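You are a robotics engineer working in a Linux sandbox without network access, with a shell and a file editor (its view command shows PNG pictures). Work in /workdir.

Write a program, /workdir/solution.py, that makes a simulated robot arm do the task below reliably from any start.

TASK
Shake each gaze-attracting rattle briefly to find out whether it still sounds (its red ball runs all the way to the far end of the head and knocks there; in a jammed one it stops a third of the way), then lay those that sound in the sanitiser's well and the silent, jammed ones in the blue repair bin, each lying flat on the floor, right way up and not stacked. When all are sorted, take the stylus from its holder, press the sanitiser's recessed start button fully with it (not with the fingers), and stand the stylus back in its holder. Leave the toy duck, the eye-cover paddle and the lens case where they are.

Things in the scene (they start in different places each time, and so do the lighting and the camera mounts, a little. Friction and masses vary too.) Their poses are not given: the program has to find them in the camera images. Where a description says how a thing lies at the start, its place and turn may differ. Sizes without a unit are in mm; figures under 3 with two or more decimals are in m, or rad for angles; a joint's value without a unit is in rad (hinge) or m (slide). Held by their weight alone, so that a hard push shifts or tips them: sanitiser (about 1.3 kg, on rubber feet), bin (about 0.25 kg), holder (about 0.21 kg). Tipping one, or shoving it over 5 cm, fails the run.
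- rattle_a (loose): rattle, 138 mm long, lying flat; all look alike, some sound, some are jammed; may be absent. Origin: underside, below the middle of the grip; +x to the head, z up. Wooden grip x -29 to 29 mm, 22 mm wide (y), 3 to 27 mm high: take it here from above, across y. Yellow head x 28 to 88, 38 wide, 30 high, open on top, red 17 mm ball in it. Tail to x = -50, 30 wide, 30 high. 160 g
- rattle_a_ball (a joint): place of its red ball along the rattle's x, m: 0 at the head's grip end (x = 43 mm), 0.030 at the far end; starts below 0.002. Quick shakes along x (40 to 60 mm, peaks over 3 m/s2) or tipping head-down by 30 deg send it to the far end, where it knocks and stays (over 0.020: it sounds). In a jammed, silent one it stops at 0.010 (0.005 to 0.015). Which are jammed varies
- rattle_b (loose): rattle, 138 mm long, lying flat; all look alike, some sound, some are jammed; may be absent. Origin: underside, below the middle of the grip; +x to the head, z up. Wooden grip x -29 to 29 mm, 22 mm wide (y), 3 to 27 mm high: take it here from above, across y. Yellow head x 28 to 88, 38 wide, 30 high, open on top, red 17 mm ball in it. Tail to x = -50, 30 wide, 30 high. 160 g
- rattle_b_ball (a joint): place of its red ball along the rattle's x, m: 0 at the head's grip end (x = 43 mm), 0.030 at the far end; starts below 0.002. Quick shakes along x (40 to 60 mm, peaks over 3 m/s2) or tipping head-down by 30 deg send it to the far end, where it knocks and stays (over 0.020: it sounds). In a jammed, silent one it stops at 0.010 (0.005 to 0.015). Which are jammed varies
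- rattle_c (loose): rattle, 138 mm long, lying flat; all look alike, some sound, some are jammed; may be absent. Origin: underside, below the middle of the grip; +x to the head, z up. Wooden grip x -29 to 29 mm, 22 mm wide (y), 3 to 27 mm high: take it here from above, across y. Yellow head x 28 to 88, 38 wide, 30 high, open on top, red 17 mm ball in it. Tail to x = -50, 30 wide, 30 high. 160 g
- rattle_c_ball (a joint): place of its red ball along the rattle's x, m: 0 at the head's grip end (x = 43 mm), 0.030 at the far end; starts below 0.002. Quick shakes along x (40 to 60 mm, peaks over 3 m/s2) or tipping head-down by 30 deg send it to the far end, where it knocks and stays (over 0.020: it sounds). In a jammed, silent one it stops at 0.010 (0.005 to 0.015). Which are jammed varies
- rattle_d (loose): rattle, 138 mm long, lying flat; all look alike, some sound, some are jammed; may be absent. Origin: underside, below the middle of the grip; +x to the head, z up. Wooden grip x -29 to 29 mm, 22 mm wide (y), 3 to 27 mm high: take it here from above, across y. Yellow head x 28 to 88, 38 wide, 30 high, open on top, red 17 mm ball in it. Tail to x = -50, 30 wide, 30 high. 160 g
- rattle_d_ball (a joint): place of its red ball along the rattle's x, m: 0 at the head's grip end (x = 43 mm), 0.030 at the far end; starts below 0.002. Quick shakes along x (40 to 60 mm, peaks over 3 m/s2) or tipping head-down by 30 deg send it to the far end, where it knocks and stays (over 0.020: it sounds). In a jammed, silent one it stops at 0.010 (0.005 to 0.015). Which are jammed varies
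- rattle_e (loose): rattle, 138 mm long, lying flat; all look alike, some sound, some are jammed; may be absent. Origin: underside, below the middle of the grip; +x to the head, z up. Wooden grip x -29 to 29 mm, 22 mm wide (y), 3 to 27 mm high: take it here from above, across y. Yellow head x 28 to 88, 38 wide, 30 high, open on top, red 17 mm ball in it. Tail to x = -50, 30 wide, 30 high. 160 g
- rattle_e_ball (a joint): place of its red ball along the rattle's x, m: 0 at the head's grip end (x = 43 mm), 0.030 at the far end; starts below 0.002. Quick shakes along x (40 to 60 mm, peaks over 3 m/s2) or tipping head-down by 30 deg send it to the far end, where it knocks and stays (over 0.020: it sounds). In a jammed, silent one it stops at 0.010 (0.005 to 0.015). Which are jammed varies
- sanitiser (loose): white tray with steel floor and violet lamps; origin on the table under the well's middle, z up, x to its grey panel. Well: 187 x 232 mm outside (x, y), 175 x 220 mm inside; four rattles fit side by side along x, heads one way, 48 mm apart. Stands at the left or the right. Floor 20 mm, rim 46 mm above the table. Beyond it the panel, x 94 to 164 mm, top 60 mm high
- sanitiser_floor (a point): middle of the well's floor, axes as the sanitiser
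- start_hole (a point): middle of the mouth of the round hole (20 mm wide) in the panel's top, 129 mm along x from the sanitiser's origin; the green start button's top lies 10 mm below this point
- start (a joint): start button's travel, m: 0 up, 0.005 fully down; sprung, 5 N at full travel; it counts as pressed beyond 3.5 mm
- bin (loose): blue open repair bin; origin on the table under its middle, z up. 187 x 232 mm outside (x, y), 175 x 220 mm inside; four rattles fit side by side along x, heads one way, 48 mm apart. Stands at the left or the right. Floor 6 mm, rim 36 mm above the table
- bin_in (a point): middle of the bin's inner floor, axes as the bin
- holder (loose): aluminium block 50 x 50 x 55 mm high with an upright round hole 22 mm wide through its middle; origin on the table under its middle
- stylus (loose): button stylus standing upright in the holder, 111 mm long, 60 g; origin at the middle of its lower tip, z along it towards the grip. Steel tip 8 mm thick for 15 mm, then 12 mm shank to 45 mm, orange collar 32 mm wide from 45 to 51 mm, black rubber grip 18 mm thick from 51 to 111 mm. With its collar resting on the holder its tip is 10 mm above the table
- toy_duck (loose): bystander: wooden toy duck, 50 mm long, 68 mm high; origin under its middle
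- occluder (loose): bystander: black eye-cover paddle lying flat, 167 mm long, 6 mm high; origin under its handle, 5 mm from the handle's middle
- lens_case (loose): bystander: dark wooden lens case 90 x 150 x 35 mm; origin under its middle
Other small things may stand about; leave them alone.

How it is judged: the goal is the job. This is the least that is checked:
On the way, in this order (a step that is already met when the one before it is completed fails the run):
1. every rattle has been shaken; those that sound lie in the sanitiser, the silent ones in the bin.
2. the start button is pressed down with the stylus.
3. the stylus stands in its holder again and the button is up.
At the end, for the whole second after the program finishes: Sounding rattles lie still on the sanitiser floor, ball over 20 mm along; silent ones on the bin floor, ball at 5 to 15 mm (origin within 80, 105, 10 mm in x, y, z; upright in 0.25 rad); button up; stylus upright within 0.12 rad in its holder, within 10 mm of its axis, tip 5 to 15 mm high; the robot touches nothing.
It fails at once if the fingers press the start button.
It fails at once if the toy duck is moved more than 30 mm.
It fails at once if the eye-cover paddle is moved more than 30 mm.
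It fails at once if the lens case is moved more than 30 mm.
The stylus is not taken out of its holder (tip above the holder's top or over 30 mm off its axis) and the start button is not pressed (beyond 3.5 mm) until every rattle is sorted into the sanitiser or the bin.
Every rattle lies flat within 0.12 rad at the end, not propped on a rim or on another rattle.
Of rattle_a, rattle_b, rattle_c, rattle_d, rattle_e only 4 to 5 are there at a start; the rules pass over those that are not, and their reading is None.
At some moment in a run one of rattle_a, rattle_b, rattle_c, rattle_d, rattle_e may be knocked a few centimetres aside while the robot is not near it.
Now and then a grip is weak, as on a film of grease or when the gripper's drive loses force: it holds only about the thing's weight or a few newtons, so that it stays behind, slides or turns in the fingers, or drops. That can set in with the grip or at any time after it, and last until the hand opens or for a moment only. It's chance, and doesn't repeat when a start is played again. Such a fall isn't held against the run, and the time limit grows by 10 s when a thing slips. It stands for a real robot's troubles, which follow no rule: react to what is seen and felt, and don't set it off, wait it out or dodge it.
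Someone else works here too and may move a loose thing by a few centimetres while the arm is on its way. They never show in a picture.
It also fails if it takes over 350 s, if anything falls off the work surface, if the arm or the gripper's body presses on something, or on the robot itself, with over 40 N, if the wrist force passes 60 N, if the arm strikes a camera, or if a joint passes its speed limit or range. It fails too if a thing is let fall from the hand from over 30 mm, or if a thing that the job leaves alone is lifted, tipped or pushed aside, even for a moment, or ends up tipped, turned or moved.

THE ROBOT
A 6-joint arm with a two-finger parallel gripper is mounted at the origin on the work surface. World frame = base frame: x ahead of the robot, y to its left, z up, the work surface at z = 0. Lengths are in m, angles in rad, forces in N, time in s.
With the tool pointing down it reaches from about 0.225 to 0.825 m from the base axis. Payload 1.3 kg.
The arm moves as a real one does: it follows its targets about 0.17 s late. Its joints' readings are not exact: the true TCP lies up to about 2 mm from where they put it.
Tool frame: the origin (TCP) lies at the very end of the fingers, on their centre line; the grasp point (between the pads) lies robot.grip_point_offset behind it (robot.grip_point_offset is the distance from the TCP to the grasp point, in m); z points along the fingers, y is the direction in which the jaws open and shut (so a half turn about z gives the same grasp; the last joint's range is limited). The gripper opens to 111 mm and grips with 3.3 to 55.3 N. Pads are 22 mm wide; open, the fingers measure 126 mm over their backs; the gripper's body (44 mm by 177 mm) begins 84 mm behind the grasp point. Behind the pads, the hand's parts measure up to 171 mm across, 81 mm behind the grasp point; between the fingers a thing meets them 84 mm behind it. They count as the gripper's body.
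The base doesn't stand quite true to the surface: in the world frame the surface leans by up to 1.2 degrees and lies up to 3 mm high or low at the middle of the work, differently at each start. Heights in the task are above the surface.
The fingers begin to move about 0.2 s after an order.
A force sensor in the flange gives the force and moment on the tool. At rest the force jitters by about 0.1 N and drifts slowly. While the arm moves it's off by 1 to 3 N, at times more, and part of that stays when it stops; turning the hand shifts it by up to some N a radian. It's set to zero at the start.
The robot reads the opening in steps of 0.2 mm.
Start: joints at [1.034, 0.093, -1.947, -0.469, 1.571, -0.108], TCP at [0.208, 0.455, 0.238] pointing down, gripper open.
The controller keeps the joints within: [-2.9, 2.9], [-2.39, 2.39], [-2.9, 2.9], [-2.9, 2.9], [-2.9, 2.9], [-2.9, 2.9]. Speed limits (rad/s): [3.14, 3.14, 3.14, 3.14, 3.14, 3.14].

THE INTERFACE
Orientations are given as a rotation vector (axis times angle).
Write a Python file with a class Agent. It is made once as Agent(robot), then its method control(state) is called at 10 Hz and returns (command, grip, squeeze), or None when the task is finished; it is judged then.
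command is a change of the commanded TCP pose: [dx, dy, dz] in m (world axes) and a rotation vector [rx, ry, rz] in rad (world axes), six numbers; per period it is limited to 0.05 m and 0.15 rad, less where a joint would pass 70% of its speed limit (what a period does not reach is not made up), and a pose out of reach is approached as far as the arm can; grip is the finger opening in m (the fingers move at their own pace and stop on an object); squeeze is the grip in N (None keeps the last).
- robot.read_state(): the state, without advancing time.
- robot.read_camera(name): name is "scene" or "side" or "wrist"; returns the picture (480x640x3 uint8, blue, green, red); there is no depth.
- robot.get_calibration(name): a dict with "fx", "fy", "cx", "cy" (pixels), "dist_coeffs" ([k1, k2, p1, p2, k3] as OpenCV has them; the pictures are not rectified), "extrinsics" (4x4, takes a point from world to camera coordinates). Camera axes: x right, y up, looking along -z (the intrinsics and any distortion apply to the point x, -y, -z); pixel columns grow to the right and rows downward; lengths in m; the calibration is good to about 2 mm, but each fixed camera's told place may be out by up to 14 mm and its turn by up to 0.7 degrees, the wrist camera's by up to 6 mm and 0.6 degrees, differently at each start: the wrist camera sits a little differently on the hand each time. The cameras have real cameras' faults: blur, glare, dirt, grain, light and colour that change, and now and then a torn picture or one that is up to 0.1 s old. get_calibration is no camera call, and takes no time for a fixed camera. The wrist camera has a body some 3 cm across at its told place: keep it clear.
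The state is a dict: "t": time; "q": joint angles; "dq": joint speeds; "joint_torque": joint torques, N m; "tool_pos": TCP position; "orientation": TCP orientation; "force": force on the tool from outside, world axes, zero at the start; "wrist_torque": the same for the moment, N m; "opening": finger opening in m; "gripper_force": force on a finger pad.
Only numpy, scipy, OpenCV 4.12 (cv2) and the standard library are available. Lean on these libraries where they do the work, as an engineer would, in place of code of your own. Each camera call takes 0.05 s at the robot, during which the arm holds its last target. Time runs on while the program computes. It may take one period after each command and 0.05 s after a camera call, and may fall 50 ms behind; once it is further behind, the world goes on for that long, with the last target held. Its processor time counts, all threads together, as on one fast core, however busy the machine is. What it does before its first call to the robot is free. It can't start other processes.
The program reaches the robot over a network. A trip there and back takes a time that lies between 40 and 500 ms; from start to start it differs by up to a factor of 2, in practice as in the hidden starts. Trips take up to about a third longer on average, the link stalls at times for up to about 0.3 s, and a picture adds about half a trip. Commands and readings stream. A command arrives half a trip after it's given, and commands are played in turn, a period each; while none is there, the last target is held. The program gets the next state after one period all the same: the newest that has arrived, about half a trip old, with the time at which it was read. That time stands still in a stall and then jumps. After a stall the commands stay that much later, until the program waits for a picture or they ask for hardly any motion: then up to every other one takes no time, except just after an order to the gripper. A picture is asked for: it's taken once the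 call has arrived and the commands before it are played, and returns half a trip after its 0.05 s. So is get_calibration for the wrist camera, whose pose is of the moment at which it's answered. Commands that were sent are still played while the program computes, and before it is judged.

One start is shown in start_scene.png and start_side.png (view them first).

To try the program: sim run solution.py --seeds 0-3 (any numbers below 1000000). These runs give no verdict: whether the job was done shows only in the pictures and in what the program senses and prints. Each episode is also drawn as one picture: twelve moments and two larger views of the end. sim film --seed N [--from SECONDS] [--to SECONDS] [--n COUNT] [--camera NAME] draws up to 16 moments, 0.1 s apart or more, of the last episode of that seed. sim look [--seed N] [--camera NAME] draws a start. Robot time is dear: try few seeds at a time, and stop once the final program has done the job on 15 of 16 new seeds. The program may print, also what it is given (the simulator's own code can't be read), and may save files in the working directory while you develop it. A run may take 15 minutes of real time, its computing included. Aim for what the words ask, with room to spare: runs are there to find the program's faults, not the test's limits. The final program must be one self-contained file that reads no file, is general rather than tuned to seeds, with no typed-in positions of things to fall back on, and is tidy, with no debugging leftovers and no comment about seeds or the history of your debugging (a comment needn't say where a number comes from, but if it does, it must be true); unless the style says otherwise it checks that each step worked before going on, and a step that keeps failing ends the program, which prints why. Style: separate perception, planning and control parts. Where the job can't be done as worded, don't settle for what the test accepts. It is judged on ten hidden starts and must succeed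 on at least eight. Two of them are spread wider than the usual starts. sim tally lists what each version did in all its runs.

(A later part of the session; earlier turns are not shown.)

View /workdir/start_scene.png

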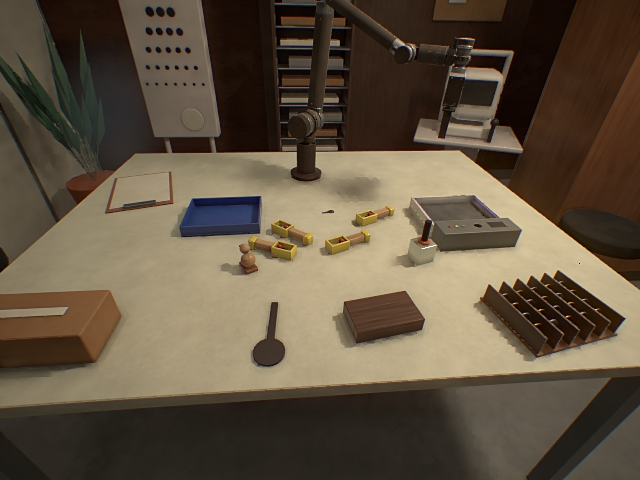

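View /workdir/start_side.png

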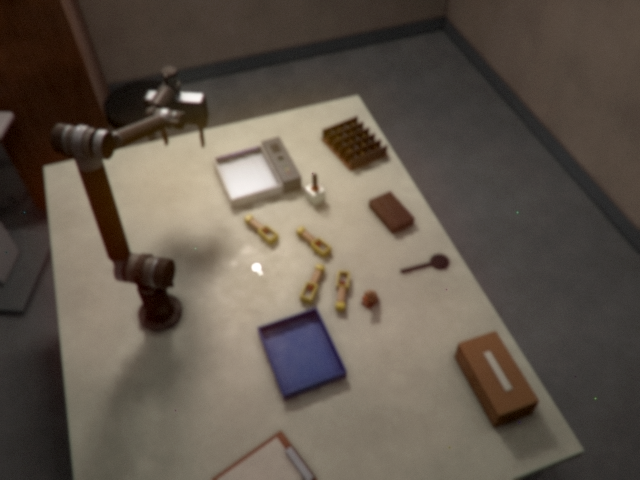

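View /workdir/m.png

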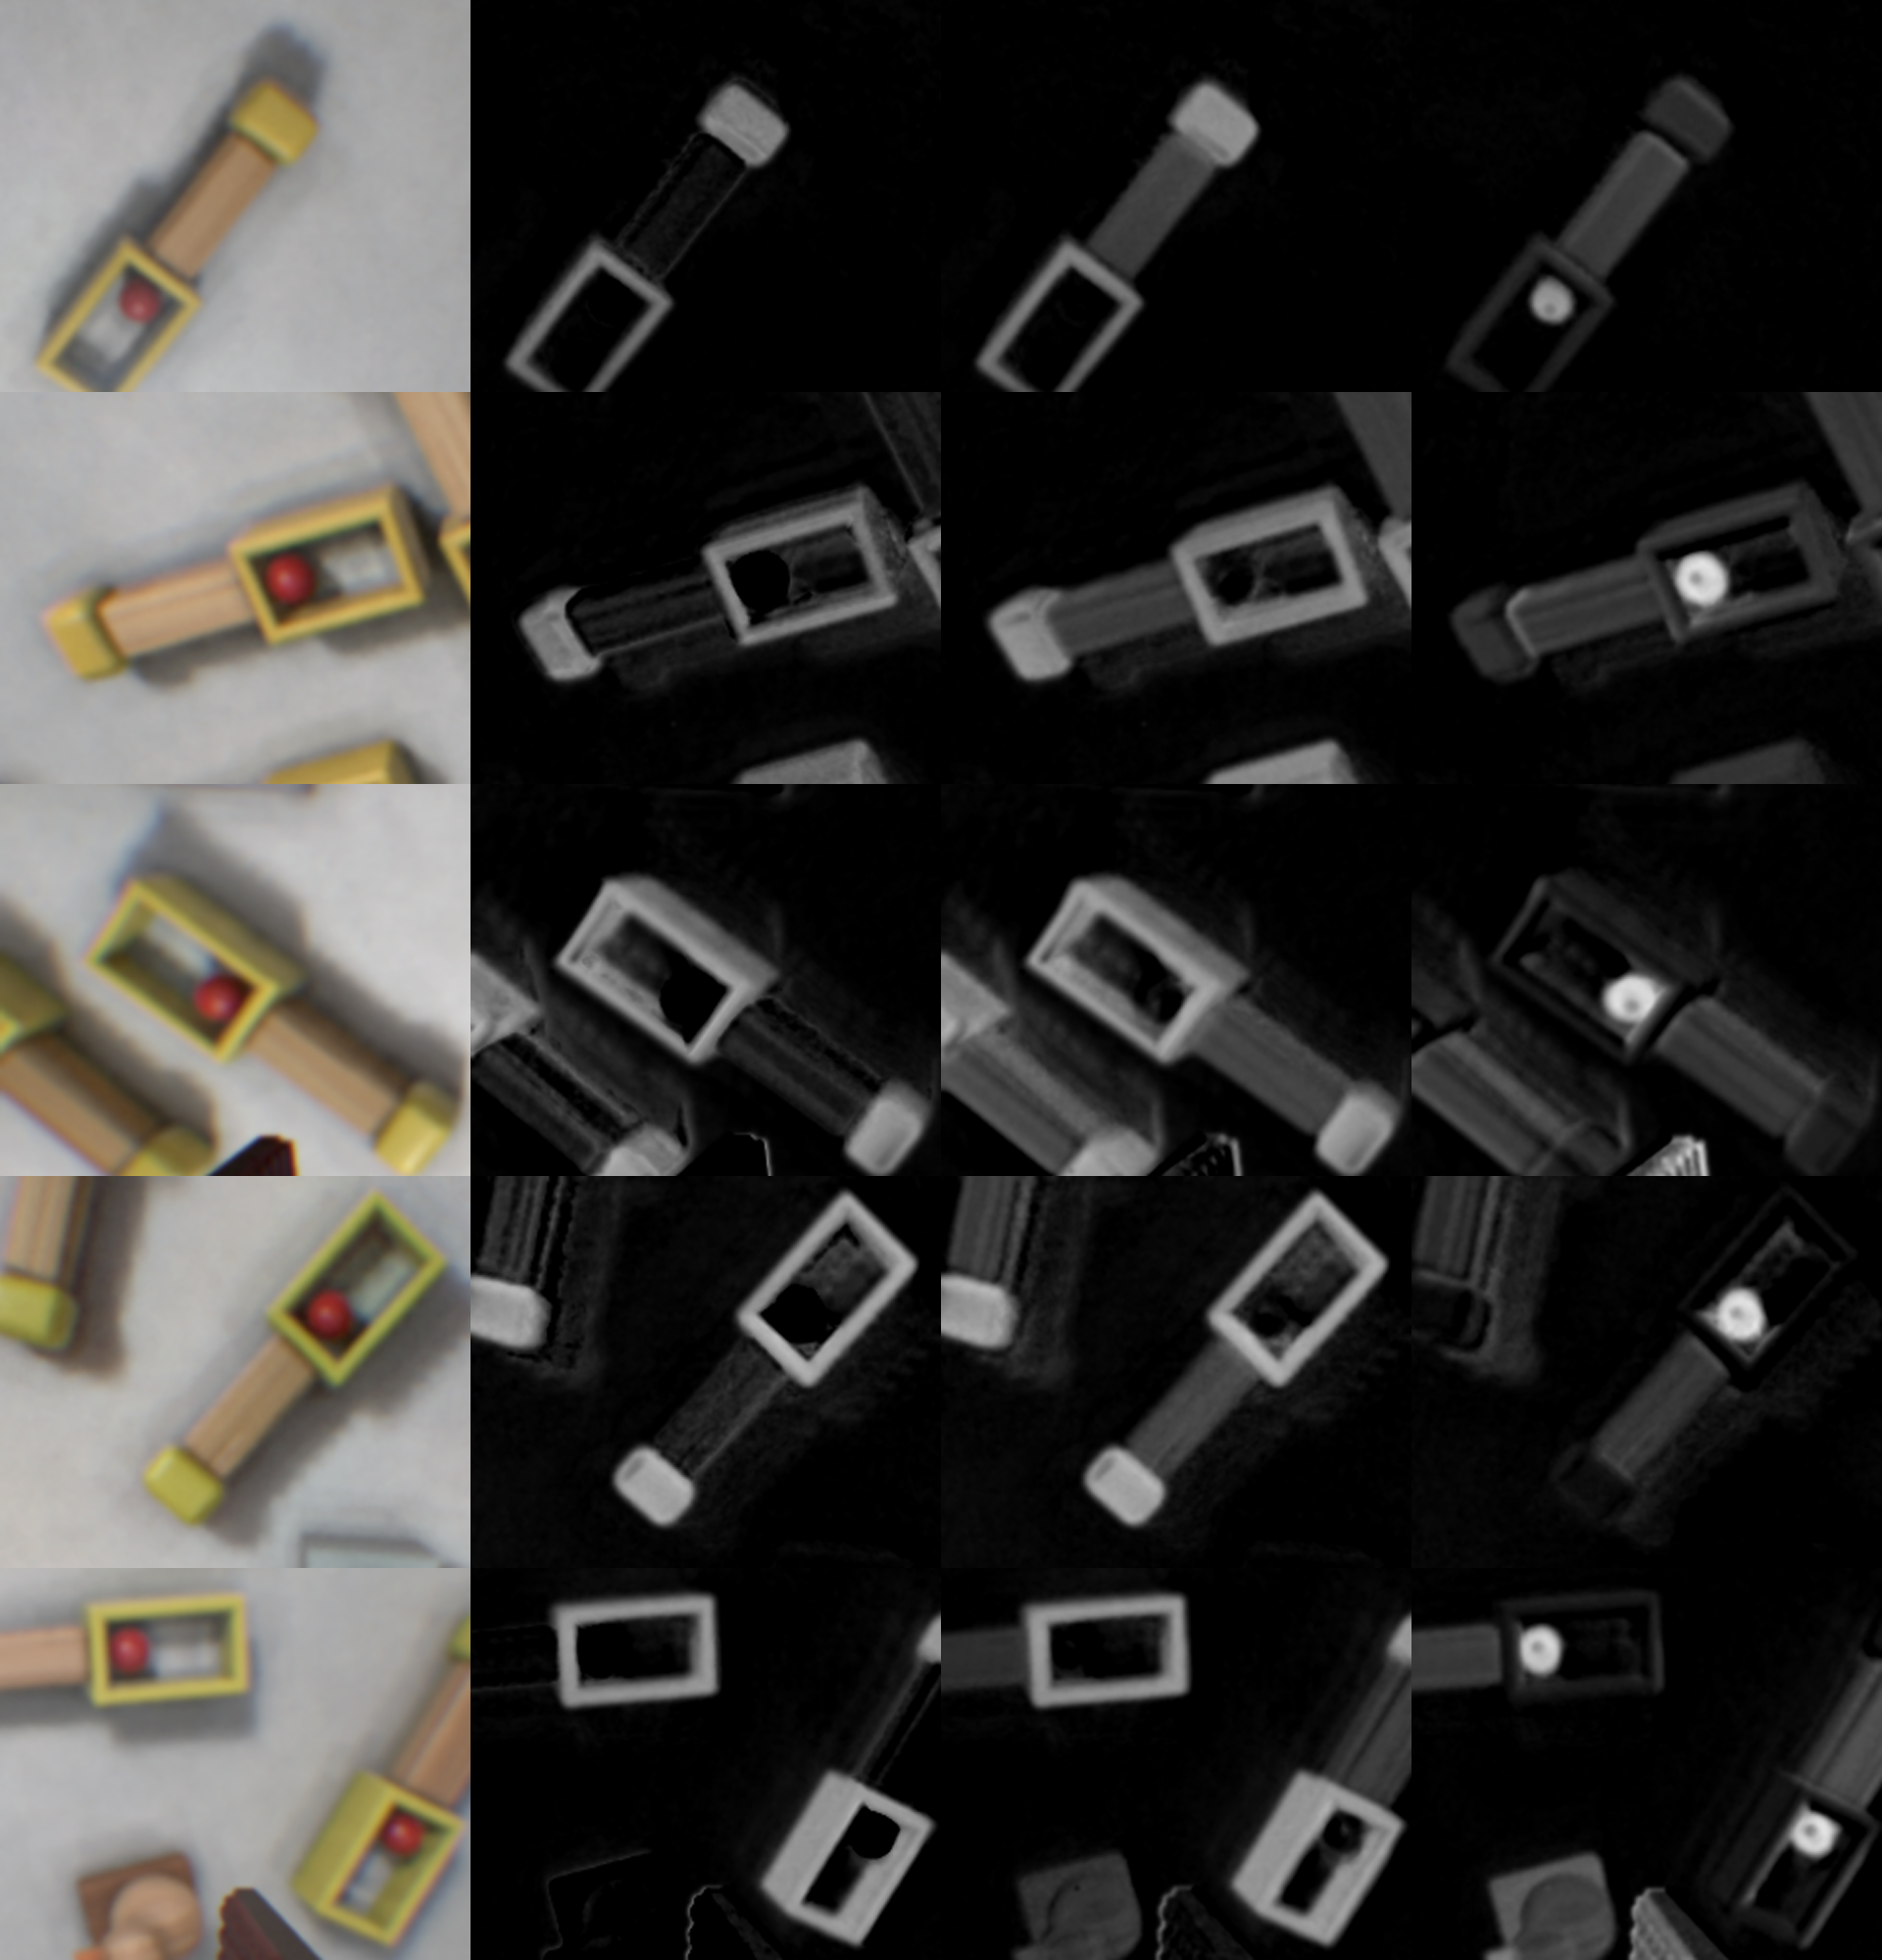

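```bash
cd /workdir; python3 - <<'E'
s=open('dev/core.py').read()
s=s.replace('np.maximum(g - b - np.maximum(r - g - 0.1 * top, 0) * 2, 0) / top','np.maximum(g - b, 0) / top')
s=s.replace('np.maximum(r - g - 1.5 * np.maximum(g - b, 0), 0) / top','np.maximum(r - g - np.maximum(g - b, 0), 0) / top')
s=s[:s.index('''# ======================================================================================
# Perception: the things''')]
s=s.replace('''from dataclasses import dataclass, field
from functools import cache
''','''"""Sort rattles by shaking them, then start the sanitiser with the stylus.

Perception   fits the things' outlines to wrist-camera pictures and keeps a Scene.
Planning     chooses grasps, resting places and paths that are reachable and clear.
Control      turns paths into commands and watches the force and the grip.
Job          is the sequence of steps, with a check after each and the retries.
"""
from collections import deque
from dataclasses import dataclass
from itertools import product
''').replace('from scipy.spatial.transform','from scipy.spatial import KDTree\nfrom scipy.spatial.transform')
s=s.replace('''MM = 1e-3

''','''MM = 1e-3


class Setback(Exception):
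    """A step did not work and may be tried again."""


class Failure(Exception):
    """The job cannot be finished."""

''',1)
s=s.replace('''def shifted(transform, x=0.0, y=0.0, z=0.0):
    """The pose moved along the world's axes."""
    return pose((x, y, z)) @ transform
''','''def difference(a, b):
    """Distance and angle between two poses."""
    return np.linalg.norm(a[:3, 3] - b[:3, 3]), np.linalg.norm(rotvec_of(inv(a) @ b))


def shifted(transform, x=0.0, y=0.0, z=0.0):
    """The pose moved along the world's axes."""
    return pose((x, y, z)) @ transform


def at_height(transform, z):
    return shifted(transform, z=z - transform[2, 3])


def pitched(pivot, angle):
    """A turn about the y axis through a point."""
    return pose(pivot, (0, angle, 0)) @ pose(-np.asarray(pivot))
''')
s=s.replace('''def rings(''','''def bevelled(xs, ys, zs, bevel):
    """Corners of a box with bevelled edges: mm in, m out."""
    xi, yi, zi = ((low + bevel, high - bevel) for low, high in (xs, ys, zs))
    return np.vstack([box(xs, yi, zi), box(xi, ys, zi), box(xi, yi, zs)])


def skin(xs, ys, zs):
    """Points about 5 mm apart on the top and the sides of a box: mm in, m out."""
    fx, fy, fz = (np.linspace(low, high, int((high - low) / 5) + 2) for low, high in (xs, ys, zs))
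    return np.vstack([box(fx, fy, zs[1:]), box(xs, fy, fz[:-1:2]), box(fx, ys, fz[:-1:2])])


def rings(''')
open('dev/s1.py','w').write(s)
E
cat > dev/s2.py <<'E'
# ======================================================================================
# Perception: the things
# ======================================================================================

RATTLE_HEAD = ((28, 88), (-19, 19), (0, 30))
RATTLE_GRIP = ((-29, 29), (-11, 11), (3, 27))
RATTLE_TAIL = ((-50, -29), (-15, 15), (0, 30))
RATTLE_BOXES = (RATTLE_HEAD, RATTLE_GRIP, RATTLE_TAIL)
RATTLE_MIDDLE = np.array([19, 0, 15]) * MM
RATTLE_SKIN = np.vstack([skin(*piece) for piece in RATTLE_BOXES])
RATTLE = [Part(bevelled(*RATTLE_HEAD, 1.2), "yellow", hidden_by=(box(*RATTLE_GRIP),)),
          Part(bevelled(*RATTLE_TAIL, 3.0), "yellow", hidden_by=(box(*RATTLE_GRIP),)),
          Part(bevelled(*RATTLE_GRIP, 3.5), "warm", hidden_by=(box(*RATTLE_HEAD), box(*RATTLE_TAIL)),
               weight=0.5)]
BALL_START = np.array([43, 0, 22]) * MM

BIN = [Part(box((-93.5, 93.5), (-116, 116), (0, 36)), "blue")]

PANEL_TOP = box((94, 164), (-116, 116), (60,))
START_HOLE = np.array([129, 0, 60]) * MM
SANITISER = [
    Part(PANEL_TOP, "light", either_sign=True),
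    Part(box((-87.5, 87.5), (-110, 110), (46,)), "light", either_sign=True, hidden_by=(PANEL_TOP,)),
    Part(box((114, 144), (35, 85), (60,)), "dim"),                      # display
    Part(rings(10, (60,), x=129), "dim", weight=2),                     # start hole
    Part(rings(4.3, (61,), x=129, y=-45), "green", weight=2),           # signal lights
    Part(rings(4.3, (61,), x=129, y=-65), "yellow", weight=2),
    Part(rings(4.3, (61,), x=129, y=-85), "red", weight=2),
    Part(box((-76, 76), (105, 110), (38, 42)), "blue", weight=0.5),     # lamps
    Part(box((-76, 76), (-110, -105), (38, 42)), "blue", weight=0.5)]

STYLUS_BOXES = (((-6, 6), (-6, 6), (0, 45)), ((-16, 16), (-16, 16), (45, 51)), ((-9, 9), (-9, 9), (51, 111)))
STYLUS_GRIP = rings(9, (51, 111))
STYLUS_COLLAR = rings(16, (45, 51))
STYLUS_SKIN = np.vstack([rings(9, range(51, 112, 10), count=10), STYLUS_COLLAR])
STYLUS = [Part(STYLUS_COLLAR, "orange", hidden_by=(STYLUS_GRIP,)), Part(STYLUS_GRIP, "dark")]
STYLUS_SEAT = pose((0, 0, 10 * MM))     # the stylus in the holder's frame

HOLDER_BOX = ((-25, 25), (-25, 25), (0, 55))
HOLDER_SKIN = skin(*HOLDER_BOX)
HOLDER_BLOCK = [Part(box((-25, 25), (-25, 25), (55,)), "light", either_sign=True),
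                Part(box(*HOLDER_BOX), "light", either_sign=True, weight=0.5)]
HOLDER_EMPTY = HOLDER_BLOCK + [Part(rings(11, (55,)), "dim", weight=2)]

# How far a pose may lie from its prior, along and about the thing's axes.
ON_ANY_TABLE = (0.02, 0.02, 0.006, 0.015, 0.015, 0.2)
ON_THE_TABLE = (0.02, 0.02, 0.0015, 0.005, 0.005, 0.2)
ANYHOW = (0.02, 0.02, 0.02, 0.08, 0.2, 0.2)
NO_SHIFT = np.zeros((1, 3))


@dataclass(eq=False)
class Tray:
    name: str
    parts: list
    floor: float
    rim: float
    travels: tuple      # range of ball travel of the rattles that belong here
    skin: np.ndarray
    pose: np.ndarray = None

    def covers(self, point, margin=0.0):
        x, y, _ = apply(inv(self.pose), point)
        return abs(x) < 87.5 * MM + margin and abs(y) < 110 * MM + margin

    def takes(self, travel):
        return travel is not None and self.travels[0] < travel < self.travels[1]


def tray_walls(rim, side):
    """Skin of a tray's four walls; side is the free half width inside (mm)."""
    return np.vstack([skin(xs, ys, (0, rim)) for xs, ys in (
        ((-93.5, -87.5), (-116, 116)), ((87.5, 93.5), (-116, 116)),
        ((-93.5, 93.5), (-116, -side)), ((-93.5, 93.5), (side, 116)))])


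@dataclass(eq=False)
class Rattle:
    pose: np.ndarray
    travel: float | None    # the ball's place, None if the ball was not seen
    flat: bool
    quality: float

    @property
    def middle(self):
        return apply(self.pose, RATTLE_MIDDLE)


def blobs(view, mask, smallest, largest, z):
    """Centres (pixels) of the mask's patches whose size, seen at height z, is in a range."""
    mask = cv2.morphologyEx((mask & (view.free > 0)).astype(np.uint8), cv2.MORPH_CLOSE, np.ones((3, 3)))
    found = []
    for contour in cv2.findContours(mask, cv2.RETR_EXTERNAL, cv2.CHAIN_APPROX_NONE)[0]:
        moments = cv2.moments(cv2.convexHull(contour))
        if moments["m00"] < 8:
            continue
        centre = np.array([moments["m10"], moments["m01"]]) / moments["m00"]
        depth = apply(view.from_world, view.point_at_height(centre, z))[2]
        size = 2 * np.sqrt(moments["m00"] / np.pi) * depth / view.camera.matrix[0, 0]
        if smallest < size < largest:
            found.append(centre)
    return found


def turned_about(seed, anchor, count):
    """Level poses, all round, that put a thing's anchor point on a seed point."""
    return [pose(seed, (0, 0, a)) @ pose(-anchor) for a in np.arange(count) * 2 * np.pi / count]


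def ball_travel(view, where):
    """The ball's place along the rattle at a pose, or None if it does not show."""
    travels = np.arange(-6, 37, 0.5) * MM
    centres = apply(where, BALL_START + travels[:, None] * (1, 0, 0))
    disc = np.vstack([rings(radius, (0,), count=12) for radius in (4, 6, 7.5, 9.5, 11)])
    signs = np.repeat([1, 1, 1, -1, -1], 12)
    redness, free = view.sample("red", view.project(centres[:, None] + disc @ view.eye[:3, :3].T))
    best = np.argmax((redness * free) @ signs)
    return travels[best] if np.mean((redness * free)[best, :24] > 0.15) > 0.6 else None


def fit_held_rattle(view, expected, pivot):
    """The pose of a rattle between the jaws, which let it slide and pitch only."""
    spread = (0.01, 0.001, 0.006, 0.01, 0.15, 0.02)
    fit = fit_model(RATTLE, [view], expected, spread)
    if fit.quality < 0.7:
        guesses = [expected @ pitched(pivot, a) for a in np.arange(-0.9, 1.3, 0.1)]
        guess, _ = search_model(RATTLE, [view], guesses, box(range(-30, 31, 3), (0,), range(-18, 7, 4)))
        fit = max(fit, fit_model(RATTLE, [view], guess, spread), key=lambda f: f.quality)
    return fit


def fit_held_stylus(view, expected):
    """The pose of the stylus between the jaws, which may have slid along its axis."""
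    guess, _ = search_model(STYLUS[:1], [view], [expected], box((0,), (0,), range(-44, 12, 2)), 1.5 * MM)
    return fit_model(STYLUS[:1], [view], guess, (0.001, 0.001, 0.01, 0.003, 0.003, 1e-4), (8, 4, 3))


class Scene:
    """What is known of the table and the things on it."""

    def __init__(self):
        self.plane = np.zeros(3)    # table height = plane . (x - 0.5, y, 1)
        self.bin = Tray("bin", BIN, 6 * MM, 36 * MM, (4 * MM, 16 * MM), tray_walls(36, 110))
        self.sanitiser = Tray("sanitiser", SANITISER, 20 * MM, 46 * MM, (21 * MM, 40 * MM),
                              np.vstack([tray_walls(46, 105), skin((94, 164), (-116, 116), (0, 60))]))
        self.trays = (self.bin, self.sanitiser)
        self.rattles = []
        self.holder = None
        self.stylus = None          # None while it is in the hand
        self.clutter = np.zeros((0, 3))

    # ---- table ----

    def table_height(self, point):
        return self.plane @ (point[0] - 0.5, point[1], 1)

    def support_height(self, point):
        """Height of the table, or of a tray's floor, under a point."""
        return self.table_height(point) + sum(t.floor for t in self.trays if t.covers(point))

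    def level(self, point, yaw, z=None):
        """A pose parallel to the table, on it unless a height is given."""
        z = self.table_height(point) if z is None else z
        lean = pose((point[0], point[1], z), (self.plane[1], -self.plane[0], 0))
        return lean @ pose(rotvec=(0, 0, yaw))

    def levelled(self, where):
        return self.level(where[:3, 3], yaw_of(where))

    def fit_plane(self):
        corners = box((-90, 90), (-110, 110), (0,))
        points = np.vstack([apply(tray.pose, corners) for tray in self.trays] + [self.holder[:3, 3]]
                           + [rattle.pose[:3, 3] for rattle in self.rattles])
        terms = np.c_[points[:, 0] - 0.5, points[:, 1], np.ones(len(points))]
        self.plane = least_squares(lambda p: terms @ p - points[:, 2], np.zeros(3),
                                   loss="soft_l1", f_scale=1.5 * MM, gtol=1e-12).x

    # ---- first survey ----

    def discover(self, views):
        """Find everything in the pictures of a survey."""
        self.discover_bin(views)
        self.discover_sanitiser(views)
        self.discover_stylus(views)
        self.rattles = []
        self.fit_plane()
        self.rattles = self.find_rattles(views)
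        for rattle in self.rattles:
            rattle.pose = fit_model(RATTLE, views, rattle.pose, ON_ANY_TABLE, (4, 3)).pose
        self.fit_plane()
        self.map_clutter(views)

    def discover_bin(self, views):
        fits = []
        for view in sorted(views, key=lambda v: -np.sum(v.channel("blue") > 0.25))[:2]:
            for pixel in blobs(view, view.channel("blue") > 0.25, 0.12, 0.4, self.bin.rim):
                seed = pose(view.point_at_height(pixel, self.bin.rim) * (1, 1, 0))
                fits.append(fit_model(BIN, views, search_around(BIN, [view], seed, 0.06, 1.6), ON_ANY_TABLE))
        self.bin.pose = self.best(fits, 0.4, "the bin")

    def discover_sanitiser(self, views):
        button = START_HOLE - (0, 0, 7 * MM)
        guesses = []
        for view in views:
            for pixel in blobs(view, view.channel("green") > 0.12, 8 * MM, 26 * MM, button[2]):
                seed = view.point_at_height(pixel, button[2])
                guesses.append(search_model(SANITISER, [view], turned_about(seed, button, 90), NO_SHIFT))
        fits = [fit_model(SANITISER, views, guess, ON_ANY_TABLE)
                for guess, _ in sorted(guesses, key=lambda g: -g[1])[:3]]
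        self.sanitiser.pose = self.best(fits, 0.45, "the sanitiser")

    def discover_stylus(self, views):
        guesses = []
        for view in views:
            mask = (view.channel("orange") > 0.22) & (view.channel("warm") > 0.4)
            for pixel in blobs(view, mask, 15 * MM, 45 * MM, 60 * MM):
                seed = pose(view.point_at_height(pixel, 60 * MM) - (0, 0, 50 * MM))
                guesses.append(search_model(STYLUS, [view], [seed], box(*[range(-12, 13, 2)] * 2, (0,))))
        fits = [fit_model(STYLUS, views, guess, ON_ANY_TABLE)
                for guess, score in sorted(guesses, key=lambda g: -g[1])[:2] if score > 0.55]
        self.stylus = self.best(fits, 0.5, "the stylus")
        guesses = [self.stylus @ inv(STYLUS_SEAT) @ pose(rotvec=(0, 0, a)) for a in np.arange(-0.8, 0.8, 0.08)]
        self.holder, _ = search_model(HOLDER_BLOCK, views, guesses, NO_SHIFT, 2 * MM)

    @staticmethod
    def best(fits, least, name):
        fits = [fit for fit in fits if fit.quality > least]
        if not fits:
            raise Setback(f"{name} was not found")
        return max(fits, key=lambda fit: fit.quality * fit.seen).pose

    def map_clutter(self, views):
        """Carve out whatever else stands on the table: what looks dark or brown in all views."""
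        x, y = np.meshgrid(np.arange(0.16, 0.95, 5 * MM), np.arange(-0.7, 0.7, 5 * MM), indexing="ij")
        ground = np.dstack([x, y, self.table_height((0.5, 0)) + self.plane[0] * (x - 0.5) + self.plane[1] * y])
        known = [apply(rattle.pose, box(*piece)) for rattle in self.rattles for piece in RATTLE_BOXES]
        known += [apply(self.holder, box(*HOLDER_BOX)), apply(self.stylus, STYLUS_GRIP)]
        known += [apply(tray.pose, tray.skin) for tray in self.trays]
        for view in views:
            for solid in known:
                view.cover(solid)
        footprint, points = None, []
        for level, top in ((3, 8), (22, 38), (48, 70), (58, 70)):
            filled, empty = np.zeros(x.shape), np.zeros(x.shape)
            for view in views:
                pixels = view.project(ground + (0, 0, level * MM))
                warm, free = view.sample("warm", pixels)
                foreign = (warm > 0.22) | (view.sample("dark", pixels)[0] > -0.3)
                filled += free & foreign
                empty += free & ~foreign
            solid = cv2.morphologyEx((filled > 2 * empty).astype(np.uint8), cv2.MORPH_OPEN, np.ones((2, 2)),
                                     anchor=(0, 0))
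            solid = cv2.dilate(np.roll(solid, (1, 1), (0, 1)), np.ones((1, 1))) & (filled > 2 * empty)
            if footprint is None:
                footprint = cv2.dilate(solid, np.ones((5, 5)))
            footprint &= cv2.dilate(solid, np.ones((7, 7)))
            points.append(ground[(solid & footprint) > 0] + (0, 0, top * MM))
        self.clutter = np.vstack(points)
        for view in views:
            view.update_mount()

    # ---- rattles ----

    def find_rattles(self, views):
        """Rattles whose ball shows, each fitted in the view in which it shows best."""
        found = []
        for view in views:
            for pixel in blobs(view, view.channel("red") > 0.22, 10 * MM, 28 * MM, 0.03):
                seed = view.point_at_height(pixel, 0.03)
                if np.hypot(*seed[:2]) < 0.15 or view.ray(pixel)[2] > -0.7:
                    continue
                seed = view.point_at_height(pixel, self.support_height(seed) + BALL_START[2])
                rattle = self.fit_rattle(view, seed)
                if rattle is not None:
                    found.append(rattle)
        kept = []
        for rattle in sorted(found, key=lambda r: -r.quality):
            head = apply(rattle.pose, (58 * MM, 0, 15 * MM))
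            if all(np.linalg.norm(head - apply(other.pose, (58 * MM, 0, 15 * MM))) > 27 * MM for other in kept):
                kept.append(rattle)
        return kept

    def fit_rattle(self, view, ball):
        guess, score = search_model(RATTLE, [view], turned_about(ball, BALL_START, 48),
                                    box(range(-33, 4, 3), (0,), (0,)))
        if score < 0.25:
            return None
        fit = fit_model(RATTLE, [view], guess, ANYHOW, (16, 8, 4, 3))
        middle = apply(fit.pose, RATTLE_MIDDLE)
        resting = self.level(fit.pose[:3, 3], yaw_of(fit.pose), self.support_height(middle))
        lying = fit_model(RATTLE, [view], resting, ON_THE_TABLE, (8, 4, 3))
        distance = np.linalg.norm(middle - view.eye[:3, 3])
        gap, tilt = difference(fit.pose, resting)
        flat = lying.quality > fit.quality - 0.03 or (gap < 0.03 * distance and tilt < 0.3 * distance)
        if flat:
            fit = lying
        travel = ball_travel(view, fit.pose)
        whole = fit.seen / sum(len(outline_points(part, fit.pose, view)[0]) for part in RATTLE)
        if fit.quality < 0.6 or whole < 0.6 or travel is None:
            return None
        return Rattle(fit.pose, travel, flat, fit.quality * whole)

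    def update_rattles(self, views):
        """Take over the rattles in these views and forget those that should show and do not."""
        found = self.find_rattles(views)

        def stays(old):
            if any(np.linalg.norm(old.middle - new.middle) < 25 * MM for new in found):
                return False
            return not any(view.shows(apply(old.pose, box((-50, 0, 43, 88), (-15, 15), (30,)))) for view in views)

        self.rattles = found + [old for old in self.rattles if stays(old)]
        return found

    def stray_yellow(self, views):
        """Places of yellow patches that belong to no known rattle."""
        places = []
        for view in views:
            for pixel in blobs(view, (view.channel("yellow") > 0.35) & (view.channel("orange") < 0.2),
                               30 * MM, 90 * MM, 0.025):
                point = view.point_at_height(pixel, 0.025)
                if view.ray(pixel)[2] < -0.8 and all(np.linalg.norm(point - r.middle) > 75 * MM for r in self.rattles):
                    places.append(point)
        return places

    def tray_of(self, rattle):
        """The tray in which the rattle lies flat and belongs, if any."""
        for tray in self.trays:
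            if rattle.flat and tray.takes(rattle.travel) and tray.covers(rattle.pose[:3, 3], -10 * MM):
                return tray
        return None

    # ---- following the larger things ----

    def refind(self, parts, view, known, name, least):
        """A thing's pose near where it was last seen; it may have been moved a little."""
        fit = fit_model(parts, [view], self.levelled(known), ON_THE_TABLE)
        if fit.quality < 0.75 or difference(fit.pose, known)[0] > 5 * MM:
            guess = search_around(parts, [view], known, 0.07, 0.42)
            other = fit_model(parts, [view], self.levelled(guess), ON_THE_TABLE)
            if other.quality * other.seen > fit.quality * fit.seen:
                fit = other
        if fit.quality < least or fit.seen < 40:
            raise Setback(f"the {name} is not seen clearly")
        return fit.pose

    def update_tray(self, tray, view):
        new = self.refind(tray.parts, view, tray.pose, tray.name, 0.45)
        if difference(new, tray.pose)[0] > 8 * MM:
            for rattle in self.rattles:
                if tray.covers(rattle.middle):
                    rattle.pose = new @ inv(tray.pose) @ rattle.pose
        tray.pose = new

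    def update_empty_holder(self, view):
        self.holder = self.refind(HOLDER_EMPTY, view, self.holder, "holder", 0.45)

    def update_standing_stylus(self, view):
        """Find the stylus upright at about the holder's place."""
        seat = self.levelled(self.holder) @ STYLUS_SEAT
        guess, _ = search_model(STYLUS, [view], [seat], box(*[range(-72, 73, 3)] * 2, (0,)), 2.5 * MM)
        prior = self.levelled(guess) @ STYLUS_SEAT
        fit = fit_model(STYLUS, [view], prior, (0.02, 0.02, 0.0015, 0.02, 0.02, 1e-4))
        if fit.quality < 0.6 or fit.seen < 40:
            raise Setback("the stylus is not seen standing in its holder")
        self.stylus = fit.pose
        return fit

    # ---- for planning ----

    def delicate_points(self):
        """Points of the things that nothing should be carried over."""
        stylus = [] if self.stylus is None else [apply(self.stylus, STYLUS_SKIN)]
        return np.vstack([self.clutter, apply(self.holder, HOLDER_SKIN), *stylus])

    def solid_points(self, without=None):
        return np.vstack([self.delicate_points(), *(apply(tray.pose, tray.skin) for tray in self.trays),
                          *(apply(r.pose, RATTLE_SKIN) for r in self.rattles if r is not without)])


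E
python3 - <<'E'
s=open('/workdir/dev/s1.py').read()
s=s.replace('''    def ray(self, pixel):''','''    def shows(self, points):
        """Whether all the points are in the picture, uncovered and seen fairly steeply."""
        rays = points - self.eye[:3, 3]
        steep = np.all(rays[:, 2] < -0.8 * np.linalg.norm(rays, axis=1))
        return steep and self.sample("light", self.project(points)[None])[1].all()

    def ray(self, pixel):''')
open('/workdir/dev/s1.py','w').write(s)
E
cat dev/s1.py dev/s2.py > dev/per.py
cat > dev/a8.py <<'E'
import sys; sys.path.insert(0,'dev')
import per as M; from per import *; from ld import *
import time,copy
ims=[]
def pr(n,T): print(n,T[:3,3]*1e3,'dz %.1f'%((T[2,3]-sc.table_height(T[:3,3]))*1e3),rotvec_of(inv(sc.levelled(T))@T)[:2]*1e3,'%.3f'%yaw_of(T))
for f in FS[:4]:
    cam,V=load(M,f); calibrate_mount(cam,V[:6]); [v.update_mount() for v in V]; S=V[:6]; print(f)
    t=time.time(); sc=Scene(); sc.discover(S); print('time',time.time()-t,sc.plane,len(sc.clutter),sc.stray_yellow(S))
    pr('bin',sc.bin.pose);pr('san',sc.sanitiser.pose);pr('sty',sc.stylus)
    for r in sc.rattles:
        pr('R q%.2f %s %.1f'%(r.quality,r.flat,r.travel*1e3),r.pose);A=[];B=[]
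        for v in V[6:]:
            for g in sc.find_rattles([v]):
                if np.linalg.norm(g.middle-r.middle)<.03: pr('      q%.2f %s %.1f'%(g.quality,g.flat,g.travel*1e3),g.pose); pr('                 free',fit_model(RATTLE,[v],g.pose,ANYHOW).pose)
        for v in V:
            for b in blobs(v,v.channel('red')>.22,.014,.022,.02):
                if np.linalg.norm(v.project(apply(r.pose,BALL_START))-b)<8:
                    d=v.ray(b);P=np.eye(3)-np.outer(d,d);A.append(P);B.append(P@v.eye[:3,3])
        if len(A)>1: print('  ball',apply(inv(r.pose),np.linalg.lstsq(sum(A),sum(B))[0])*1e3)
    im=np.full((480,840,3),255,np.uint8); P=sc.solid_points(); P=P[np.argsort(P[:,2])]
    for p in P: cv2.circle(im,(int(420-p[1]*600),int((.95-p[0])*600)),1,cv2.applyColorMap(np.uint8([[np.clip(p[2]*2500,0,255)]]),cv2.COLORMAP_JET)[0,0].tolist(),-1)
    ims.append(im)
cv2.imwrite('m.png',np.vstack([np.hstack(ims[i:i+2]) for i in range(0,4,2)]))
E
python3 dev/a8.py
```

View /workdir/m.png

```text
p2_17280
time 1.6973795890808105 [ 0.0073  0.0121 -0.0055] 2164 []
bin [ 457.1465 -266.4516   -7.8052] dz 1.3 [11.0451  1.968 ] -0.056
san [393.6939 423.011   -1.3418] dz -0.2 [ 3.6189 -1.0266] -0.052
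sty [ 610.1638 -235.9107    0.5945] dz 8.2 [-14.5771   6.9959] 0.040
R q0.99 True 2.0 [445.5644  44.205   -9.4483] dz -4.1 [6.4735 0.5438] 0.904
      q0.93 True 2.0 [444.9569  44.343   -6.1101] dz -0.7 [ 0.1373 -0.3088] 0.890
                 free [441.148   45.8886 -12.8177] dz -7.4 [ 9.1793 21.1743] 0.904
      q0.96 True 0.0 [447.815   45.7935  -6.3196] dz -1.0 [0.7498 0.338 ] 0.905
                 free [447.0757  47.0154 -11.5975] dz -6.3 [ 45.0588 -17.7529] 0.903
  ball [45.4533 -0.8112 29.9075]
R q0.98 True 1.5 [ 640.0053 -153.1851  -11.3827] dz -5.0 [6.0765 5.1417] -0.073
      q0.79 True 4.5 [ 639.3097 -155.5042   -6.7322] dz -0.3 [-0.088   0.4119] -0.082
                 free [ 643.4712 -158.3494  -14.2715] dz -7.9 [ 5.9353 -3.0163] -0.080
      q0.82 True 2.0 [ 641.7791 -152.9033   -6.6317] dz -0.3 [-0.0655  0.3805] -0.080
                 free [ 643.1172 -154.3958  -10.9226] dz -4.6 [14.4735 21.0809] -0.084
  ball [44.5834  0.7034 28.4979]
R q0.95 True 1.5 [536.4169 182.1146  -2.2882] dz 0.8 [1.9934 1.1865] -0.601
      q0.92 True 0.0 [539.1395 184.3521  -4.1497] dz -1.1 [ 0.2026 -0.002 ] -0.614
                 free [540.0881 187.2601  -9.761 ] dz -6.8 [ 39.8629 -10.3187] -0.614
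      q0.93 True 2.0 [537.7759 183.7731  -3.9898] dz -1.0 [0.2135 0.0254] -0.613
                 free [539.0894 186.4675  -9.7824] dz -6.8 [34.0267 11.3281] -0.604
      q0.79 True 3.5 [550.0238 174.0456  -4.2398] dz -1.2 [0.1043 0.8097] -0.598
                 free [550.1127 170.8852 -10.9342] dz -7.8 [  8.2301 -46.5415] -0.582
  ball [44.3144  1.4883 24.3102]
R q0.88 True -1.0 [710.7105 -41.9105  -2.2652] dz 2.2 [ 5.4536 -3.055 ] 1.841
      q0.86 True 1.5 [713.1118 -45.2362  -5.8224] dz -1.3 [-0.3683  0.0166] 1.855
                 free [718.2318 -45.4158 -14.2371] dz -9.7 [-55.6703  37.4943] 1.825
      q0.93 True 1.0 [713.7773 -42.3162  -5.2448] dz -0.8 [-0.2341 -0.2486] 1.853
                 free [717.716  -41.8463 -13.0761] dz -8.6 [-40.3125 -29.1193] 1.861
  ball [42.7391 -1.5974 23.0196]
p2_78071
time 2.3610336780548096 [ 0.0042 -0.0027 -0.0049] 3708 []
bin [345.9712 325.612   -5.8678] dz 0.5 [ 8.3157 -8.0954] -0.042
san [ 365.3462 -282.1679   -4.3434] dz 0.3 [-5.3716  7.0921] 0.014
sty [671.3462 117.5614   7.5492] dz 12.0 [ 3.6702 -4.2958] -0.031
R q0.97 True 1.0 [596.1204  -9.9354  -9.9787] dz -5.6 [ 1.1785 10.4904] -2.690
      q0.83 True 0.0 [585.5647   8.634   -4.6006] dz -0.1 [-0.0378 -0.1042] -2.687
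                 free [584.944    8.7121 -11.814 ] dz -7.3 [-21.6723 -56.16  ] -2.689
      q0.81 True 0.5 [586.0052  11.5186  -4.9269] dz -0.4 [ 0.0173 -0.4299] -2.684
                 free [585.2278  10.8769  -7.5339] dz -3.0 [  1.537  -63.1607] -2.687
      q0.61 True 1.0 [585.4826  10.2621  -4.6107] dz -0.1 [-0.5105  0.1402] -2.708
                 free [585.3514  11.0513  -3.3126] dz 1.2 [-50.3877  36.2431] -2.709
      q0.66 True 0.0 [585.8556  10.8067  -5.5883] dz -1.1 [ 0.3728 -0.4916] -2.691
                 free [587.3486   9.4158  -9.8958] dz -5.4 [74.794  13.5745] -2.678
  ball [41.9912  0.7659 28.8385]
R q0.96 True 2.0 [522.8249 111.9147  -7.5881] dz -2.5 [17.0906 -0.8487] -1.291
      q0.75 False 3.5 [518.6718 115.0567 -20.043 ] dz -15.0 [ 40.6268 -63.1802] -1.282
                 free [518.3588 116.2081 -22.4912] dz -17.4 [ 73.3683 -30.7149] -1.292
      q0.81 True -0.5 [525.4859 109.7379  -5.7506] dz -0.7 [0.8673 0.0142] -1.295
                 free [527.5541 111.3795 -10.3275] dz -5.3 [95.2389 21.9283] -1.285
  ball [44.4523  1.7075 26.0107]
R q0.90 True 4.5 [415.1149 119.024  -10.0427] dz -4.5 [ 5.806  -0.0601] -1.265
      q0.75 True -1.0 [416.18   115.7713  -6.1563] dz -0.6 [-0.0405 -0.5711] -1.248
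                 free [413.6221 116.8272 -12.4761] dz -6.9 [  6.4452 -33.6618] -1.248
      q0.86 True 2.0 [417.8344 118.2198  -5.7102] dz -0.2 [-0.2489  0.123 ] -1.264
                 free [416.9036 118.4315 -15.0432] dz -9.5 [  6.8033 -37.0594] -1.263
  ball [45.7862  2.9629 27.728 ]
R q0.84 True 1.0 [691.5887 -97.4742  -2.8283] dz 1.0 [ 5.7658 -2.5482] -1.314
      q0.83 False 3.0 [ 698.2523 -104.3538  -16.5245] dz -12.8 [ 42.8069 -44.7716] -1.339
                 free [ 699.3529 -104.6438  -18.2225] dz -14.5 [ 66.7494 -66.8244] -1.346
      q0.76 True 4.0 [691.8971 -96.7807  -4.6064] dz -0.8 [0.2547 0.7383] -1.317
                 free [ 697.9157 -100.5903  -15.2105] dz -11.5 [ 10.487  -16.4716] -1.329
  ball [45.1464  1.0862 23.864 ]
p2_25163
time 2.216362476348877 [-0.0242 -0.0072 -0.0008] 4087 []
bin [ 521.8681 -448.4179    3.3862] dz 1.5 [ 6.7575 -8.4337] -0.039
san [423.4528 347.8947  -0.6018] dz 0.9 [  3.5423 -12.8173] -0.048
sty [ 629.4379 -205.8715    6.9179] dz 9.4 [  3.503  -19.1656] 0.015
R q0.99 True 0.5 [603.3622 -52.9543  -5.7404] dz -2.8 [ 0.7648 -7.0612] -0.781
      q0.97 True 2.0 [604.7241 -54.4294  -4.1505] dz -1.2 [0.416  0.5085] -0.770
                 free [607.158  -54.7489 -11.113 ] dz -8.1 [ 26.7859 -55.6716] -0.778
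      q0.99 True 2.0 [606.3592 -51.9652  -3.8652] dz -0.8 [0.5089 0.3369] -0.771
                 free [608.9406 -52.8762 -11.9612] dz -8.9 [ 26.9675 -62.7949] -0.775
  ball [43.7558  0.3488 29.7835]
R q0.98 True 1.5 [ 504.7926 -231.9481   -2.8427] dz -3.6 [ -3.3785 -12.2987] 0.886
      q0.95 True 2.0 [ 505.3785 -231.8309   -0.658 ] dz -1.4 [0.0065 0.6006] 0.890
                 free [ 504.3071 -228.8633   -7.461 ] dz -8.2 [  0.3438 -57.686 ] 0.867
      q0.77 False 3.5 [ 505.1018 -241.6275  -13.6497] dz -14.4 [ -0.8894 -72.5543] 0.912
                 free [ 504.9337 -242.2858  -14.9292] dz -15.7 [ 10.3543 -57.8978] 0.907
      q0.76 True -2.0 [ 506.4154 -231.8651    0.0739] dz -0.6 [-0.082   0.0411] 0.893
                 free [ 507.2238 -233.8672   -5.3328] dz -6.0 [  4.5376 -21.3714] 0.900
      q0.76 True -1.0 [ 503.4554 -232.7727    0.064 ] dz -0.7 [-0.5104  0.1366] 0.890
                 free [ 503.0326 -234.3373   -3.3138] dz -4.1 [-19.9606  -9.206 ] 0.889
  ball [43.6664  0.1341 28.4188]
R q0.98 True 2.0 [654.3874  62.5461  -5.8644] dz -0.8 [-0.806 -9.303] 0.750
      q0.96 True 4.0 [657.6938  63.1943  -5.952 ] dz -0.8 [-0.7643  0.183 ] 0.738
                 free [662.5663  64.4675 -15.9062] dz -10.7 [-55.4907 -65.2114] 0.744
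      q0.85 True 3.5 [658.405   62.9524  -5.7028] dz -0.6 [-0.3255 -0.0036] 0.743
                 free [662.4958  63.3753 -13.8961] dz -8.7 [-31.1668 -79.8721] 0.756
  ball [44.003  -0.3207 30.5149]
R q0.96 True 2.0 [ 490.3582 -136.6072   -3.4675] dz -3.9 [ 1.319  -5.8105] 0.796
      q0.92 True 0.5 [ 492.0597 -138.2236   -0.7372] dz -1.1 [-0.3549 -0.2844] 0.792
                 free [ 492.9528 -138.4581   -3.5254] dz -3.9 [-39.3746 -59.4733] 0.798
      q0.69 True -0.5 [ 491.6842 -135.378    -0.2876] dz -0.6 [-0.2431  0.0988] 0.775
                 free [ 492.4759 -136.6696   -6.6096] dz -6.9 [ -6.5324 -32.2807] 0.782
      q0.83 True 0.5 [ 489.4877 -136.7515   -0.3443] dz -0.8 [ 0.0158 -0.8061] 0.791
                 free [ 490.3431 -135.9168   -0.6256] dz -1.0 [ -4.2699 -48.0148] 0.788
  ball [44.4162 -0.0166 28.5951]
p2_70328
time 2.4292421340942383 [ 0.0278  0.0217 -0.003 ] 3257 []
bin [ 357.1231 -346.3584  -14.8943] dz -0.4 [-26.5899  30.8887] 0.011
san [403.9385 368.8354   2.5587] dz 0.3 [-19.4273  23.0113] 0.004
sty [668.5328 158.9755  16.1362] dz 11.1 [-18.6356  30.766 ] 0.049
R q0.99 True 1.0 [670.8474  32.8786   7.3087] dz 4.9 [-1.6745  3.107 ] -0.264
      q0.65 False 4.5 [676.9024  27.9461 -16.788 ] dz -19.3 [ 61.2522 -53.0173] -0.282
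                 free [677.8305  28.4475 -17.7014] dz -20.2 [ 97.3226 -82.425 ] -0.286
      q0.89 False 2.5 [677.0972  29.1722 -11.744 ] dz -14.2 [ 43.6053 -71.5464] -0.270
                 free [678.7407  30.3653 -14.76  ] dz -17.3 [ 86.1981 -96.1524] -0.271
      q0.62 False 3.5 [677.3196  27.157  -15.925 ] dz -18.4 [ -1.9143 -18.9426] -0.256
                 free [679.8744  27.0371 -20.8965] dz -23.4 [ -3.1757 -52.8609] -0.261
  ball [44.4145 -1.8313 18.4037]
R q0.97 True 0.0 [518.4508  26.7794  -1.0983] dz 0.9 [-5.76   -0.2241] -1.104
      q0.78 True 0.0 [520.757   20.4735  -2.4099] dz -0.4 [0.7073 0.1955] -1.120
                 free [520.6     21.8656  -2.8479] dz -0.8 [25.26   99.4506] -1.107
      q0.63 True 1.0 [521.4033  23.4428  -2.2365] dz -0.3 [-0.1956  0.0464] -1.120
                 free [521.5289  23.2807  -5.9501] dz -4.0 [-14.7691  15.7746] -1.121
      q0.87 True 0.5 [519.0594  20.4679  -3.5921] dz -1.5 [-0.8687 -0.0163] -1.102
                 free [516.4942  20.4408  -9.2362] dz -7.1 [-68.3016  19.2312] -1.111
      q0.79 True 1.0 [520.4413  21.9637  -2.3654] dz -0.4 [-0.073   0.0402] -1.112
                 free [520.8989  21.3274  -9.256 ] dz -7.3 [-16.9809 -47.1098] -1.117
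  ball [47.7756  0.0319 23.16  ]
R q0.94 True 3.0 [ 513.7413 -180.6194  -12.7567] dz -6.2 [8.0566 2.7095] 1.730
      q0.72 False 5.0 [ 511.5667 -174.1579  -22.3412] dz -15.8 [ 54.7811 -84.8368] 1.717
                 free [ 510.8196 -173.1392  -24.6443] dz -18.1 [  65.7485 -107.9715] 1.713
      q0.92 True 1.0 [ 514.7577 -181.0925   -6.8877] dz -0.3 [ 0.2649 -0.3424] 1.722
                 free [ 514.5175 -182.1727  -12.345 ] dz -5.8 [  7.2945 -23.8061] 1.720
      q0.79 True -1.0 [ 515.5223 -177.4171   -6.9676] dz -0.5 [ 0.8342 -0.3571] 1.722
                 free [ 515.4797 -179.5537  -14.053 ] dz -7.5 [ 28.7873 -19.7244] 1.729
      q0.78 True -1.0 [ 512.6618 -179.8935   -7.72  ] dz -1.1 [ 0.1165 -0.8472] 1.719
                 free [ 510.5169 -181.9987  -13.301 ] dz -6.6 [20.091  -9.6426] 1.720
  ball [44.4106 -0.754  25.3744]
R q0.94 True 3.5 [470.6594 174.6813  -4.4387] dz -4.4 [ 2.5189 -1.3366] 0.125
      q0.52 True 1.5 [472.1208 175.1615   0.3159] dz 0.3 [ 0.037  -0.0805] 0.127
                 free [472.8939 177.7403  -5.2163] dz -5.3 [ -6.6413 -12.904 ] 0.127
      q0.74 True 1.5 [472.349  172.9238  -0.488 ] dz -0.4 [ 0.0235 -0.776 ] 0.122
                 free [469.3548 176.528   -7.2471] dz -7.2 [-2.1262 -7.251 ] 0.122
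      q0.85 True 2.5 [471.0136 174.0372  -0.0334] dz 0.0 [ 0.0677 -0.0119] 0.122
                 free [473.2727 178.5772 -10.4556] dz -10.5 [ -6.6315 -58.0015] 0.096
      q0.55 True 0.5 [469.7456 179.1083   0.0568] dz 0.1 [-0.3293  0.0761] 0.118
                 free [469.5605 175.6825  -7.5927] dz -7.5 [-22.8659 -46.0211] 0.136
  ball [45.2499  1.5331 26.0888]
```

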